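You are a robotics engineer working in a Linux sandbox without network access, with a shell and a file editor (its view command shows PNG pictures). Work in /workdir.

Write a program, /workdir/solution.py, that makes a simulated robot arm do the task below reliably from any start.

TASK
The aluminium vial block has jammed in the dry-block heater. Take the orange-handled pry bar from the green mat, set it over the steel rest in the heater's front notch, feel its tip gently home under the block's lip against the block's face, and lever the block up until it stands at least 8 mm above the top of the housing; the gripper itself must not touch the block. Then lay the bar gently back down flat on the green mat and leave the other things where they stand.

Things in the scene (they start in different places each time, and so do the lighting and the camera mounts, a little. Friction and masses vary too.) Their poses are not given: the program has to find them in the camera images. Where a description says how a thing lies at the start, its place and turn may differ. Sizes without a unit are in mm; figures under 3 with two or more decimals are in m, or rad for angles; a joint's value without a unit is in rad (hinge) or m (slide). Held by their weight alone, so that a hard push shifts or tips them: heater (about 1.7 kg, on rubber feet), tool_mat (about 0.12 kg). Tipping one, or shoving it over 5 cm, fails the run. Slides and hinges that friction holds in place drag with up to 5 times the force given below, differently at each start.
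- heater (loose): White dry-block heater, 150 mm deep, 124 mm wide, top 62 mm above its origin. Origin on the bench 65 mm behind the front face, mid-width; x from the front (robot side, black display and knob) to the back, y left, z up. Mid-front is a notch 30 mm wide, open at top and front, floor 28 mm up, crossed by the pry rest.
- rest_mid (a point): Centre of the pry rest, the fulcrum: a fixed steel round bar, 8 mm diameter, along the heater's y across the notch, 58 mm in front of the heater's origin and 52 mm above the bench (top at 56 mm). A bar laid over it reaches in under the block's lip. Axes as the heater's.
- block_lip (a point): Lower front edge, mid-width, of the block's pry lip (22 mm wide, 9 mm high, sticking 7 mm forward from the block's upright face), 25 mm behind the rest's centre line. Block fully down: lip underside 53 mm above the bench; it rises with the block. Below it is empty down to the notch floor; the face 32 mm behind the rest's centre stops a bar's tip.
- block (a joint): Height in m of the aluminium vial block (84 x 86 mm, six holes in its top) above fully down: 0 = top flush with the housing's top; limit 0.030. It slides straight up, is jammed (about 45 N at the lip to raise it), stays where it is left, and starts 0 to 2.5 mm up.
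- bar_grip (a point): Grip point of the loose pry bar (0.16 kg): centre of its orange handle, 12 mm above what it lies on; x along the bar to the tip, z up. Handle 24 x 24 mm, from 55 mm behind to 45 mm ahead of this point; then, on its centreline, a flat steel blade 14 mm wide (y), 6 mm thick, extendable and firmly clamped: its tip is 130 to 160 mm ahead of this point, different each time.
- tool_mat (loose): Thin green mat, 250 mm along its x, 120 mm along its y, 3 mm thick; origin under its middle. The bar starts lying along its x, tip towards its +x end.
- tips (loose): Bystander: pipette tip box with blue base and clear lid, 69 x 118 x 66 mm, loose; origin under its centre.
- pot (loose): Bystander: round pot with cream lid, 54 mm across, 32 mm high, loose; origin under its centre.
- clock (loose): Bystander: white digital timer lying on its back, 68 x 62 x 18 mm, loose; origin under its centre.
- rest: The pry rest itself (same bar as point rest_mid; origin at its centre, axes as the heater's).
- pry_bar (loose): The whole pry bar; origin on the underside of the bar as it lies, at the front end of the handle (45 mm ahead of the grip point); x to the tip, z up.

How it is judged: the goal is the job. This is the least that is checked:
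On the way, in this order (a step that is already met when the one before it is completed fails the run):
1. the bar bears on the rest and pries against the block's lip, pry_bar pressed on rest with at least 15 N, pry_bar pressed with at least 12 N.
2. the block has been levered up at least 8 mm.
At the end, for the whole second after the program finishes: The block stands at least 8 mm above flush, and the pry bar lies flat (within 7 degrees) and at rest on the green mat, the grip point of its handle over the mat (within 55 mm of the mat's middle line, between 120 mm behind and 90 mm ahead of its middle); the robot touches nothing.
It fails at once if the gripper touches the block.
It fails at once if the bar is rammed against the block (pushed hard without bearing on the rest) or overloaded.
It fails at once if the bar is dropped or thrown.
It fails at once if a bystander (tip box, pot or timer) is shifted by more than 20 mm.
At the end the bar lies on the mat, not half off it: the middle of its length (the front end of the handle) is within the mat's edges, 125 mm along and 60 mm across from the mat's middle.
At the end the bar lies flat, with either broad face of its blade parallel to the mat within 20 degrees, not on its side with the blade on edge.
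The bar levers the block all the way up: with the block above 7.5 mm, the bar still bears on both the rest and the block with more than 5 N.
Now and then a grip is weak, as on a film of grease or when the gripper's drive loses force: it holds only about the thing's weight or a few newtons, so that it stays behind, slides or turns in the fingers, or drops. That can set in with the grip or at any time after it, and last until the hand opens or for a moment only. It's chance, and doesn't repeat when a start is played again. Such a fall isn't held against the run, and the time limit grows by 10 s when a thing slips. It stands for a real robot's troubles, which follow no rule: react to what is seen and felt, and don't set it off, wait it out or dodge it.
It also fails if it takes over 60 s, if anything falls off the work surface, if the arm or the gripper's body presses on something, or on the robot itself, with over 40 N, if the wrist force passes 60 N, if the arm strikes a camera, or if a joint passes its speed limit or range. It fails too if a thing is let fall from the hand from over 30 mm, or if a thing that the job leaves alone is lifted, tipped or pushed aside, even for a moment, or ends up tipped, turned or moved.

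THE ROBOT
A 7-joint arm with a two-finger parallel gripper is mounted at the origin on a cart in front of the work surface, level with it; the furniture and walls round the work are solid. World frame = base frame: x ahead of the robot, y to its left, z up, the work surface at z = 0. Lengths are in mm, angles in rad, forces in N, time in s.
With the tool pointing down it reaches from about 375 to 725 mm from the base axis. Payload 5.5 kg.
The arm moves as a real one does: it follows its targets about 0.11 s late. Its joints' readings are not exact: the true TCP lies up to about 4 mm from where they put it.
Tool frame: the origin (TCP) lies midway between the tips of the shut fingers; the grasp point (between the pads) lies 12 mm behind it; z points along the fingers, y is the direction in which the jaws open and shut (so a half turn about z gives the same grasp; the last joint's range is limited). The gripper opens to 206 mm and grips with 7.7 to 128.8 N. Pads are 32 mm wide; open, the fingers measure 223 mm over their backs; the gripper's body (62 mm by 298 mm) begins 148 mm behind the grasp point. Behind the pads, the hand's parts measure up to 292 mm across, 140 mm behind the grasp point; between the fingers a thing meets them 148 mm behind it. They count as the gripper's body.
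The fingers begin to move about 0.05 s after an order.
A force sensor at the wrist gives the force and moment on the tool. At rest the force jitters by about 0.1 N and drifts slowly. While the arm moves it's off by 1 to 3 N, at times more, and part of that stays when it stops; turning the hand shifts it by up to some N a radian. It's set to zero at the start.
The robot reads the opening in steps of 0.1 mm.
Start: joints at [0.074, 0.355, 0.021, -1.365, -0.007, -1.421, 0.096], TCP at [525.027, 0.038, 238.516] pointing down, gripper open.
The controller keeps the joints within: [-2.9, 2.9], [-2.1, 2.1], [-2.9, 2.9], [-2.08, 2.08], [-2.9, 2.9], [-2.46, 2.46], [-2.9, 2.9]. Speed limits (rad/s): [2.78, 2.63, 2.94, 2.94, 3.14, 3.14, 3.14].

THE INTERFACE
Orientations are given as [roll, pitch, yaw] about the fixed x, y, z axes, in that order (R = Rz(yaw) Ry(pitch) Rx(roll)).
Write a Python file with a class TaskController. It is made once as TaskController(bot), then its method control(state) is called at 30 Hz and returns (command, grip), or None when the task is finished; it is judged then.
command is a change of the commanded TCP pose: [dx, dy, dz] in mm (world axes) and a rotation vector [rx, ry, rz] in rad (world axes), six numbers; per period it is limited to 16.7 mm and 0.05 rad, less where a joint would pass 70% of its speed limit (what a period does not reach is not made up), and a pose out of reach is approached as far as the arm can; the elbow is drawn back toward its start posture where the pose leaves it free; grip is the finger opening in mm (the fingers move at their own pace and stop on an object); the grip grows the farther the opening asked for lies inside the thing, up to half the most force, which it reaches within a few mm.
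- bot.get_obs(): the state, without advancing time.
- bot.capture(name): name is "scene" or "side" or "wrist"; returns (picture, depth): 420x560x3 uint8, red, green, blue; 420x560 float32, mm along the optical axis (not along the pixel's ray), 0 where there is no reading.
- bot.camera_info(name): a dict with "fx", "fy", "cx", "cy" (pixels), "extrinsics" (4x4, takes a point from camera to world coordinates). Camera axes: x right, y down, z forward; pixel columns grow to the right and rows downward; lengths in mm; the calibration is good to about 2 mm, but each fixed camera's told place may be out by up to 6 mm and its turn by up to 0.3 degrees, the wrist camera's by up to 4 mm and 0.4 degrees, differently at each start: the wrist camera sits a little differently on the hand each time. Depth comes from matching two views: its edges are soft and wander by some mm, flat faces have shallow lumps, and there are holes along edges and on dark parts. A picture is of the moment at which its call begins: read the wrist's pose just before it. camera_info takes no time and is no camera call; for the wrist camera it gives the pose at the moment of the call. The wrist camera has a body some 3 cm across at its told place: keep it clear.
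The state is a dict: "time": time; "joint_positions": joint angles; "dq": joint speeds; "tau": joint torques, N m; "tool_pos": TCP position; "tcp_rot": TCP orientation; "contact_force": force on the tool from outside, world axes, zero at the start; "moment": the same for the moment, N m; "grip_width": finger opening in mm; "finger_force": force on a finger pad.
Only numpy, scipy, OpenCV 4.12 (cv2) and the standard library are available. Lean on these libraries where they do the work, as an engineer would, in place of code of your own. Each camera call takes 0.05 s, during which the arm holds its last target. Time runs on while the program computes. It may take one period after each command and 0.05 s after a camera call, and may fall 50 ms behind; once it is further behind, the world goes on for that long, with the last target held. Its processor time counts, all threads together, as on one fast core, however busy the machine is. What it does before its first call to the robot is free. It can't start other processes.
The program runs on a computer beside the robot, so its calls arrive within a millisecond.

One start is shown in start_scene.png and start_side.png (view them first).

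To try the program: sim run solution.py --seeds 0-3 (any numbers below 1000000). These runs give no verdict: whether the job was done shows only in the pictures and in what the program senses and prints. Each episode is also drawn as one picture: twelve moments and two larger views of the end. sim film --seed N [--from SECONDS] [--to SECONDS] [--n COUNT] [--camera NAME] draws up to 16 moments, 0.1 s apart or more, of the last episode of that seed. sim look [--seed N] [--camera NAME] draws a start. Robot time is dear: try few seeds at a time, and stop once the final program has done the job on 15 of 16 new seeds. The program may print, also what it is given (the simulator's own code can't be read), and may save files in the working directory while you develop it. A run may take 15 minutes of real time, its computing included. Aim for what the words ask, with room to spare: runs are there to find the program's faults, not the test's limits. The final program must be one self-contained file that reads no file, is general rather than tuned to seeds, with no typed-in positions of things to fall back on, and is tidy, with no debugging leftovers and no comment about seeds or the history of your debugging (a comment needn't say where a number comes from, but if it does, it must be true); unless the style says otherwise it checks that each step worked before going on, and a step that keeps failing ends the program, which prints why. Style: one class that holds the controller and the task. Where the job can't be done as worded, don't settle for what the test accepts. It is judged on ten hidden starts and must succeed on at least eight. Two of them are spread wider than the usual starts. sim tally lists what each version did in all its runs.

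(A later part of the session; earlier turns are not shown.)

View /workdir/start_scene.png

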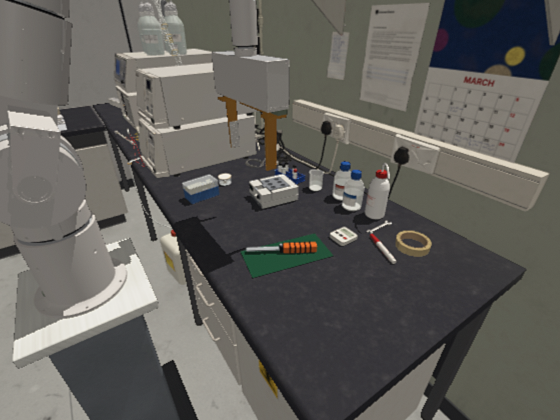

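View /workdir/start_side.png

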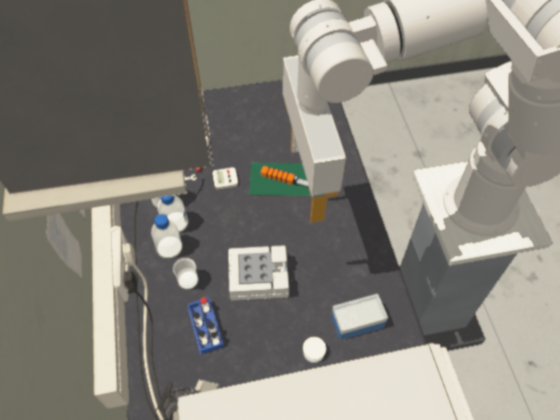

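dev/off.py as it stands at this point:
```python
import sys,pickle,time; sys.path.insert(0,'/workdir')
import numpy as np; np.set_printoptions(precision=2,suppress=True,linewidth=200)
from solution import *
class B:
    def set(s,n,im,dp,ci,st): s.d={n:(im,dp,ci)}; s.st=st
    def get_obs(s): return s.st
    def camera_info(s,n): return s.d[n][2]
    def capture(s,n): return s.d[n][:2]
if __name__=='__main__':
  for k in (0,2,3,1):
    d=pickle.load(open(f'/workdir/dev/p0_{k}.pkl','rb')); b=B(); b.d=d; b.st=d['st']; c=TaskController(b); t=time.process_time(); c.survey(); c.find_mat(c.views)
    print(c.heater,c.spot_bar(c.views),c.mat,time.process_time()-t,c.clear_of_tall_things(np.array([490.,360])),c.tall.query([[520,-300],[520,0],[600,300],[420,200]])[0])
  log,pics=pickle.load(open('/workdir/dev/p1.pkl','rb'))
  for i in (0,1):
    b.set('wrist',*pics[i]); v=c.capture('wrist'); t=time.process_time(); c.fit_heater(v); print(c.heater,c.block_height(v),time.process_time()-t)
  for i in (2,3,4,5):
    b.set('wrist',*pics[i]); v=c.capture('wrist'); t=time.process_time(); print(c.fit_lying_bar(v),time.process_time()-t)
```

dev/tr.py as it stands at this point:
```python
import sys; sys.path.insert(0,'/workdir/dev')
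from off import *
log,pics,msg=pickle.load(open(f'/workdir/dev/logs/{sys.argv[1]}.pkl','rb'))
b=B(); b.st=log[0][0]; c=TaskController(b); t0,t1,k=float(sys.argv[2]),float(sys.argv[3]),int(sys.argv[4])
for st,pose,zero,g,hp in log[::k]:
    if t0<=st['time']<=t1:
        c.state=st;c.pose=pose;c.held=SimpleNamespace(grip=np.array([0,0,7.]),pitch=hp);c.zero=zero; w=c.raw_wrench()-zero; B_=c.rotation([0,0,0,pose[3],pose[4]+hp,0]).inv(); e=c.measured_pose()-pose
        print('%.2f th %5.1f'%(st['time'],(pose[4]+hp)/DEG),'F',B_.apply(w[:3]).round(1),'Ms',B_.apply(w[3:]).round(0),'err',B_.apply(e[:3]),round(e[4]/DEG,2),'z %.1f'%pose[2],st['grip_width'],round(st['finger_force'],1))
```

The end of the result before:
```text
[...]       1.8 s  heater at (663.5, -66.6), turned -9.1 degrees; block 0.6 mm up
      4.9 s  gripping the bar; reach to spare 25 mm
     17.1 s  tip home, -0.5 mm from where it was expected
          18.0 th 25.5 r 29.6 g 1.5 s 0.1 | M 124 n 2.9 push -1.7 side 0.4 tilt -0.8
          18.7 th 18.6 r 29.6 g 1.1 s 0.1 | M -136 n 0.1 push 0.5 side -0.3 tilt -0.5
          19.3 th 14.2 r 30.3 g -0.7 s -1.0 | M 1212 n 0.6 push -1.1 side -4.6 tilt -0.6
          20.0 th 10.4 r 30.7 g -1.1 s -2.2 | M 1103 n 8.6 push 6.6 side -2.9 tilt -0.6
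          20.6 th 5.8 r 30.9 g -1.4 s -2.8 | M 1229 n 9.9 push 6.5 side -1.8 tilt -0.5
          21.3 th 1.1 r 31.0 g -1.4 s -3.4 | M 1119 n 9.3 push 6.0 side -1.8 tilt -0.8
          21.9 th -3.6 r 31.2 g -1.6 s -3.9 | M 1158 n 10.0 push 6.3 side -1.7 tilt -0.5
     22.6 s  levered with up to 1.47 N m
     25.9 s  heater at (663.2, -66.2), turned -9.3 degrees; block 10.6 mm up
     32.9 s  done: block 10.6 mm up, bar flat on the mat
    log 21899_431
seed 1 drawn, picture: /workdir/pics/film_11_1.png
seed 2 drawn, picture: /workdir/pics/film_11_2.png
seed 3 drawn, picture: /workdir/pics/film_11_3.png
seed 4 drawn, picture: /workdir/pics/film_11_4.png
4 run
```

```bash
cd /workdir; cat > dev/pk.py <<'E'
import sys; sys.path.insert(0,'/workdir/dev')
from off import *
for tag in sys.argv[2:]:
  log,pics,msg=pickle.load(open(f'/workdir/dev/logs/{tag}.pkl','rb')); print(tag)
  for st,pose,z,g,hp in log:
    if np.linalg.norm(st['contact_force'])>float(sys.argv[1]): print(round(st['time'],2),pose[:3].round(1),(pose[3:]/DEG).round(1),st['tool_pos']-pose[:3],g,round(st['grip_width'],1),st['contact_force'].round(1),st['moment'])
E
python3 dev/pk.py 14 21893_430; python3 dev/tr.py 21893_430 10 13 2;  python3 dev/tr.py 21902_432 18.5 24 3; rm -f $(find dev/logs -size +60M)
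```

View /workdir/pics/film_11_3.png

```text
21893_430
18.54 [498.6  21.4  54.5] [7.6 3.5 0. ] [-0.51  0.14  2.17] 0.0 23.8 [-10.   -3.4   9.5] [-1.03  3.04 -0.32]
28.01 [ 488.3 -338.     2.8] [14.  -0.3  0. ] [ 0.69 -0.16  1.83] 50.0 23.8 [-2.8 10.2 55.4] [3.07 1.84 0.02]
10.01 th  31.0 F [ 0.5  0.2 -0.5] Ms [30. 53. 15.] err [-0.44 -0.74  1.48] -0.15 z 157.0 23.861 63.8
10.12 th  31.0 F [ 0.5  0.1 -0.3] Ms [38. 50. 24.] err [-0.52 -0.33  1.79] -0.15 z 156.6 23.861 63.8
10.19 th  31.0 F [ 0.4  0.3 -0. ] Ms [30. 64. 17.] err [-1.57 -0.28  3.5 ] -0.14 z 154.4 23.861 63.8
10.26 th  31.0 F [ 0.7 -0.2  1.2] Ms [22. 16. 10.] err [-4.23 -0.28  6.86] -0.03 z 149.6 23.861 63.8
10.32 th  31.0 F [-0.6 -1.1  1.6] Ms [ -3. 237.  20.] err [-6.45 -0.03  9.87] 0.05 z 143.0 23.861 63.8
10.39 th  31.0 F [ 0.6 -0.1  0.8] Ms [23. 49. 20.] err [-5.76  0.69 10.76] -0.07 z 136.0 23.861 63.8
10.46 th  31.0 F [0.7 0.4 0.4] Ms [93. 11. 23.] err [-5.24  1.29  9.62] -0.02 z 129.4 23.861 63.8
10.53 th  31.0 F [ 0.8 -0.7 -1.1] Ms [65. 18. 25.] err [-4.69  0.87  6.74] 0.13 z 124.6 23.861 63.8
10.59 th  31.0 F [ 1.8 -0.  -1.4] Ms [12. -7. 22.] err [-3.44 -0.17  2.86] 0.25 z 122.4 23.861 63.8
10.66 th  31.0 F [ 0.7 -0.7 -1.9] Ms [-54.  -1.  12.] err [-2.07 -1.07 -0.12] 0.3 z 122.1 23.861 63.8
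10.72 th  31.0 F [ 0.8 -0.1 -0.8] Ms [ 7.  5. 14.] err [-1.13 -0.98 -0.91] 0.24 z 122.1 23.861 63.8
10.79 th  31.0 F [ 0.4  0.3 -0.3] Ms [35. 39. 21.] err [-0.8  -0.6  -0.96] 0.2 z 122.1 23.861 63.8
10.86 th  31.0 F [ 0.4  0.2 -0.4] Ms [22. 58. 25.] err [-0.67 -0.42 -0.97] 0.19 z 122.1 23.861 63.8
10.93 th  31.0 F [ 0.5  0.  -0.2] Ms [32. 53. 18.] err [-0.58 -0.3  -0.99] 0.18 z 122.1 23.861 63.8
10.99 th  31.0 F [ 0.6 -0.  -0.3] Ms [31. 63. 22.] err [-0.51 -0.22 -1.  ] 0.17 z 122.1 23.861 63.8
11.06 th  31.0 F [ 0.4  0.1 -0.3] Ms [28. 54. 23.] err [-0.47 -0.17 -1.01] 0.16 z 122.1 23.861 63.8
11.12 th  31.0 F [ 0.1  0.  -0.1] Ms [1. 9. 0.] err [-0.59 -0.16 -0.79] 0.16 z 121.8 23.861 63.8
11.19 th  31.0 F [-0.3  0.1  0. ] Ms [ -6.  20. -10.] err [-0.7  -0.13 -0.33] 0.14 z 121.3 23.861 63.8
11.26 th  31.0 F [0.  0.  0.1] Ms [4. 1. 1.] err [-0.51 -0.07  0.13] 0.08 z 120.7 23.861 63.8
11.32 th  31.0 F [ 0.   0.2 -0.2] Ms [-9.  2. -7.] err [-0.23 -0.01  0.58] 0.02 z 120.2 23.861 63.8
11.39 th  31.0 F [ 0.3 -0.2 -0.3] Ms [-4.  6. -8.] err [0.05 0.04 1.05] -0.05 z 119.7 23.861 63.8
11.46 th  31.0 F [ 0.1 -0.2 -0.2] Ms [-12.  -1.  -1.] err [0.32 0.1  1.51] -0.12 z 119.1 23.861 63.8
11.53 th  31.0 F [ 0.  -0.3 -0.3] Ms [ -3.  10. -12.] err [0.58 0.16 1.97] -0.18 z 118.6 23.861 63.8
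11.59 th  31.0 F [-0.3  0.  -0.2] Ms [-10.  -4.  -2.] err [0.86 0.21 2.43] -0.25 z 118.1 23.861 63.8
11.66 th  31.0 F [-0.1 -0.3  0.1] Ms [ -9. -10.  -5.] err [0.92 0.26 2.68] -0.28 z 117.5 23.861 63.8
11.72 th  31.0 F [-0.2 -0.4 -0.1] Ms [-2. -2. -2.] err [0.65 0.31 2.6 ] -0.26 z 117.0 23.861 63.8
11.79 th  31.0 F [ 0.2  0.1 -0.2] Ms [-2.  9. -7.] err [0.22 0.35 2.38] -0.21 z 116.5 23.861 63.8
11.86 th  31.0 F [-0.4  0.  -0.2] Ms [-12.  10.  -4.] err [-0.11  0.31  2.24] -0.18 z 115.9 23.861 63.8
11.93 th  31.0 F [-0.1 -0.1 -0. ] Ms [-3. 11. -6.] err [-0.28  0.16  2.27] -0.17 z 115.4 23.861 63.8
11.99 th  31.0 F [ 0.1 -0.5  0. ] Ms [-8.  2. -1.] err [-0.34  0.01  2.41] -0.19 z 114.9 23.861 63.8
12.06 th  31.0 F [ 0.  -0.1  0. ] Ms [-11.   7.  -1.] err [-0.35 -0.11  2.6 ] -0.21 z 114.3 23.861 63.8
12.12 th  31.0 F [ 0.1 -0.2  0. ] Ms [-8. 11. -6.] err [-0.38 -0.15  2.77] -0.23 z 113.8 23.861 63.8
12.19 th  31.0 F [-0.4  0.1  0.1] Ms [-2.  8. -7.] err [-0.4  -0.15  2.71] -0.22 z 113.3 23.861 63.8
12.26 th  31.0 F [-0.5  0.4  2. ] Ms [ -24. -138.  -10.] err [-0.34 -0.09  2.39] -0.19 z 112.7 23.861 63.8
12.38 th  30.8 F [-1.1 -0.3  4.6] Ms [ -71. -352.  -30.] err [-0.33  0.06 -0.91] 0.05 z 114.4 23.861 63.9
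12.44 th  30.8 F [-1.2 -0.1  5.4] Ms [ -15. -373.   -5.] err [-1.13  0.04 -1.01] 0.05 z 114.1 23.861 63.8
12.51 th  30.8 F [-2.2  0.2  5. ] Ms [  -2. -254.    5.] err [-1.59  0.01 -1.05] 0.02 z 113.8 23.861 63.8
12.57 th  30.8 F [-1.3 -0.2  3.8] Ms [ -48. -171.   -9.] err [-1.05  0.04 -0.84] -0.08 z 113.4 23.861 63.8
12.64 th  30.8 F [-0.3 -0.3  2.1] Ms [ -73. -179.  -23.] err [-0.15  0.49 -0.5 ] -0.18 z 113.0 23.861 63.8
12.71 th  30.8 F [-0.9 -0.1  1.7] Ms [ -4. -83.  -4.] err [-0.11  0.81 -0.2 ] -0.16 z 112.6 23.861 63.8
12.78 th  30.8 F [-0.7 -0.   1.3] Ms [ -4. -86.   1.] err [-0.17  0.68 -0.02] -0.13 z 112.2 23.861 63.8
12.84 th  30.8 F [-0.3  0.2  1.4] Ms [  9. -87.  -4.] err [-0.34  0.59  0.05] -0.1 z 111.7 23.861 63.8
12.91 th  30.8 F [-0.2  0.2  1.5] Ms [ 15. -94.   7.] err [-0.58  0.45  0.12] -0.08 z 111.3 23.861 63.8
12.97 th  30.8 F [-0.4  0.1  1.5] Ms [ 13. -82.   9.] err [-0.78  0.28  0.22] -0.06 z 110.8 23.861 63.8
18.56 th  28.9 F [0.4 1.7 2.2] Ms [ 284. -132.  118.] err [1.57 0.18 1.76] 0.87 z 113.2 24.61 62.3
18.66 th  27.8 F [-0.5  0.7  1.6] Ms [  87. -145.   57.] err [ 1.29 -2.45  2.44] 1.05 z 111.3 24.61 62.3
18.76 th  26.7 F [-0.1 -0.   0.8] Ms [  63. -114.   39.] err [ 1.17 -3.67  2.92] 1.15 z 109.1 24.61 62.3
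18.86 th  25.5 F [-0.1  0.3  1.1] Ms [ -25. -149.   -5.] err [ 1.07 -3.74  3.11] 1.2 z 106.8 24.61 62.3
19.01 th  24.2 F [-1.6 -0.9  1.4] Ms [-155.   98.  -37.] err [-0.85 -3.99  2.77] 1.17 z 104.4 24.61 62.3
19.11 th  22.9 F [-4.3 -1.   1.1] Ms [-395. 1313. -223.] err [ 1.59 -2.18  3.55] 1.2 z 102.0 24.61 62.3
19.21 th  21.7 F [ 0.2 -0.5  1.6] Ms [-168.   62.  -58.] err [ 1.35 -2.59  3.09] 1.27 z 99.5 24.61 62.3
19.31 th  20.5 F [ 0.7 -0.3  1. ] Ms [ -13. -207.    2.] err [ 0.63 -2.86  2.67] 1.18 z 97.2 24.61 62.3
19.41 th  19.5 F [ 0.8 -0.7  1.1] Ms [ -52. -294.  -19.] err [ 0.25 -2.87  2.62] 1.03 z 95.2 24.61 62.3
19.51 th  18.6 F [ 1.2 -0.9  0.8] Ms [-167. -148.  -66.] err [ 0.38 -2.74  2.62] 0.92 z 93.3 24.61 62.2
19.66 th  17.7 F [-0.8 -1.8  1.8] Ms [-519.  139. -195.] err [-0.04 -2.39  2.23] 0.75 z 91.5 24.61 62.2
19.76 th  16.8 F [-4.6 -3.1  3.2] Ms [-987. 1498. -437.] err [ 0.95 -1.1   2.44] 0.84 z 89.9 24.61 62.2
19.86 th  16.0 F [-0.2 -3.2  3.2] Ms [-1041.    56.  -422.] err [ 0.82 -1.01  1.88] 0.79 z 88.2 24.61 62.1
19.96 th  15.3 F [ 2.  -3.9  3.1] Ms [-1148.  -841.  -473.] err [ 0.49 -0.83  1.8 ] 0.61 z 86.7 24.61 62.1
20.06 th  14.7 F [ 2.8 -3.8  2.7] Ms [-1328.  -834.  -553.] err [ 0.15 -0.48  1.89] 0.41 z 85.6 24.61 62.1
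20.16 th  14.3 F [ 1.  -4.3  3.1] Ms [-1365.  -274.  -570.] err [-0.14 -0.26  1.79] 0.31 z 84.6 24.61 62.0
20.31 th  13.9 F [-2.7 -4.5  4.9] Ms [-1495.   683.  -627.] err [-0.4  -0.06  1.3 ] 0.27 z 83.8 24.61 62.0
20.41 th  13.4 F [-7.2 -5.1  7. ] Ms [-1634.  2055.  -681.] err [-0.29  0.33  1.33] 0.52 z 82.9 24.61 62.0
20.51 th  12.8 F [-7.3 -3.9  8.7] Ms [-1357.  1977.  -577.] err [-0.28  0.34  1.22] 0.68 z 81.9 24.61 62.0
20.61 th  12.1 F [-5.6 -2.8  9.2] Ms [-1173.  1720.  -509.] err [-0.27  0.35  1.39] 0.74 z 80.6 24.61 61.9
20.71 th  11.4 F [-5.5 -3.8  9.2] Ms [-1187.  1673.  -523.] err [-0.34  0.45  1.7 ] 0.76 z 79.2 24.61 61.9
20.81 th  10.6 F [-5.4 -3.3  9.6] Ms [-1221.  1778.  -548.] err [-0.48  0.57  1.87] 0.8 z 77.7 24.61 61.9
20.96 th   9.9 F [-5.5 -2.7  9.3] Ms [-1107.  1787.  -501.] err [-1.4   0.54  1.51] 0.67 z 76.3 24.61 61.9
21.06 th   9.3 F [-9.2 -3.7 10.2] Ms [-1468.  2723.  -640.] err [-0.74  1.1   1.79] 0.74 z 74.9 24.61 62.0
21.16 th   8.5 F [-5.5 -3.2 10.2] Ms [-1319.  1801.  -543.] err [-0.76  1.13  1.66] 0.82 z 73.5 24.61 61.9
21.26 th   7.9 F [-5.5 -3.1  9.9] Ms [-1296.  1672.  -527.] err [-1.16  1.3   1.53] 0.79 z 72.0 24.61 61.9
21.36 th   7.2 F [-6.1 -3.4 10.1] Ms [-1385.  1775.  -551.] err [-1.59  1.56  1.52] 0.84 z 70.6 24.61 61.9
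21.46 th   6.4 F [-5.6 -4.  10.8] Ms [-1623.  1691.  -603.] err [-1.53  1.98  1.54] 0.89 z 69.2 24.61 61.9
21.61 th   5.7 F [-5.7 -4.5 10.1] Ms [-1596.  1673.  -575.] err [-2.33  2.16  1.26] 0.84 z 67.7 24.61 61.9
21.71 th   4.9 F [-5.2 -4.8 11.5] Ms [-1853.  1636.  -666.] err [-1.48  2.8   1.56] 0.94 z 66.2 24.61 61.9
21.81 th   4.1 F [-4.8 -3.6 10.9] Ms [-1322.  1609.  -506.] err [-1.68  2.66  1.44] 0.95 z 64.7 24.61 61.9
21.91 th   3.5 F [-5.5 -2.4  9.9] Ms [-1112.  1712.  -447.] err [-2.43  2.62  1.18] 0.87 z 63.4 24.61 61.9
22.01 th   2.9 F [-5.9 -2.4 10. ] Ms [-1096.  1816.  -447.] err [-2.71  2.7   1.14] 0.86 z 62.2 24.61 61.9
22.11 th   2.2 F [-5.2 -3.2 10.5] Ms [-1141.  1819.  -456.] err [-2.22  2.89  1.33] 0.89 z 60.8 24.61 61.9
22.26 th   1.6 F [-6.4 -2.  10.6] Ms [-894. 1892. -358.] err [-2.74  2.68  1.01] 0.78 z 59.4 24.61 61.9
22.36 th   0.9 F [-9.2 -1.8 11.4] Ms [-973. 2680. -410.] err [-2.14  3.03  1.28] 0.91 z 58.1 24.61 61.9
22.46 th   0.2 F [-7.6 -1.4 11.5] Ms [-700. 2171. -324.] err [-2.17  2.95  1.17] 0.97 z 56.7 24.61 61.9
22.56 th  -0.6 F [-5.9 -1.1 10.6] Ms [-593. 1924. -278.] err [-2.21  2.88  1.24] 0.97 z 55.2 24.61 61.9
22.66 th  -1.3 F [-5.5 -1.2 10.7] Ms [-710. 1878. -254.] err [-2.42  2.86  1.32] 0.92 z 53.8 24.61 61.8
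22.76 th  -1.9 F [-5.6 -0.4 10.4] Ms [-581. 1935. -209.] err [-2.72  2.77  1.19] 0.86 z 52.5 24.61 61.8
22.91 th  -2.5 F [-7.2 -0.7 11. ] Ms [-561. 2227. -209.] err [-3.36  2.67  0.84] 0.76 z 51.3 24.61 61.8
23.01 th  -3.1 F [-8.8 -1.3 11.5] Ms [-633. 2939. -240.] err [-2.65  3.    1.14] 0.9 z 50.0 24.61 61.9
23.11 th  -3.8 F [-9.  -0.  11.5] Ms [-303. 2723. -162.] err [-2.64  2.84  1.14] 0.98 z 48.5 24.61 61.9
23.21 th  -4.6 F [-7.5  0.3 11.8] Ms [-227. 2412. -129.] err [-2.63  2.73  1.19] 1.0 z 47.1 24.61 61.8
23.31 th  -5.3 F [-6.4 -0.3 11.4] Ms [-436. 2283. -114.] err [-2.59  2.66  1.35] 1.0 z 45.5 24.61 61.8
23.41 th  -6.1 F [-6.8 -0.4 11.4] Ms [-361. 2311.  -95.] err [-2.67  2.6   1.47] 1.01 z 43.9 24.61 61.8
23.56 th  -6.9 F [-7.8  0.3 11.8] Ms [-304. 2415.  -61.] err [-3.4   2.35  1.14] 0.91 z 42.3 24.61 61.8
23.66 th  -7.1 F [-6.1 -0.2 11.6] Ms [-438. 1995. -118.] err [-2.65  2.58  0.44] 0.53 z 41.8 24.61 61.8
23.81 th  -7.1 F [-3.   0.8 10.6] Ms [-127. 1024.  -50.] err [-1.68  2.12 -0.38] 0.2 z 41.7 24.61 61.8
23.91 th  -6.8 F [-3.7  0.2 10.1] Ms [-330. 1228. -105.] err [-1.22  2.32 -0.76] -0.11 z 42.2 24.61 61.8
```

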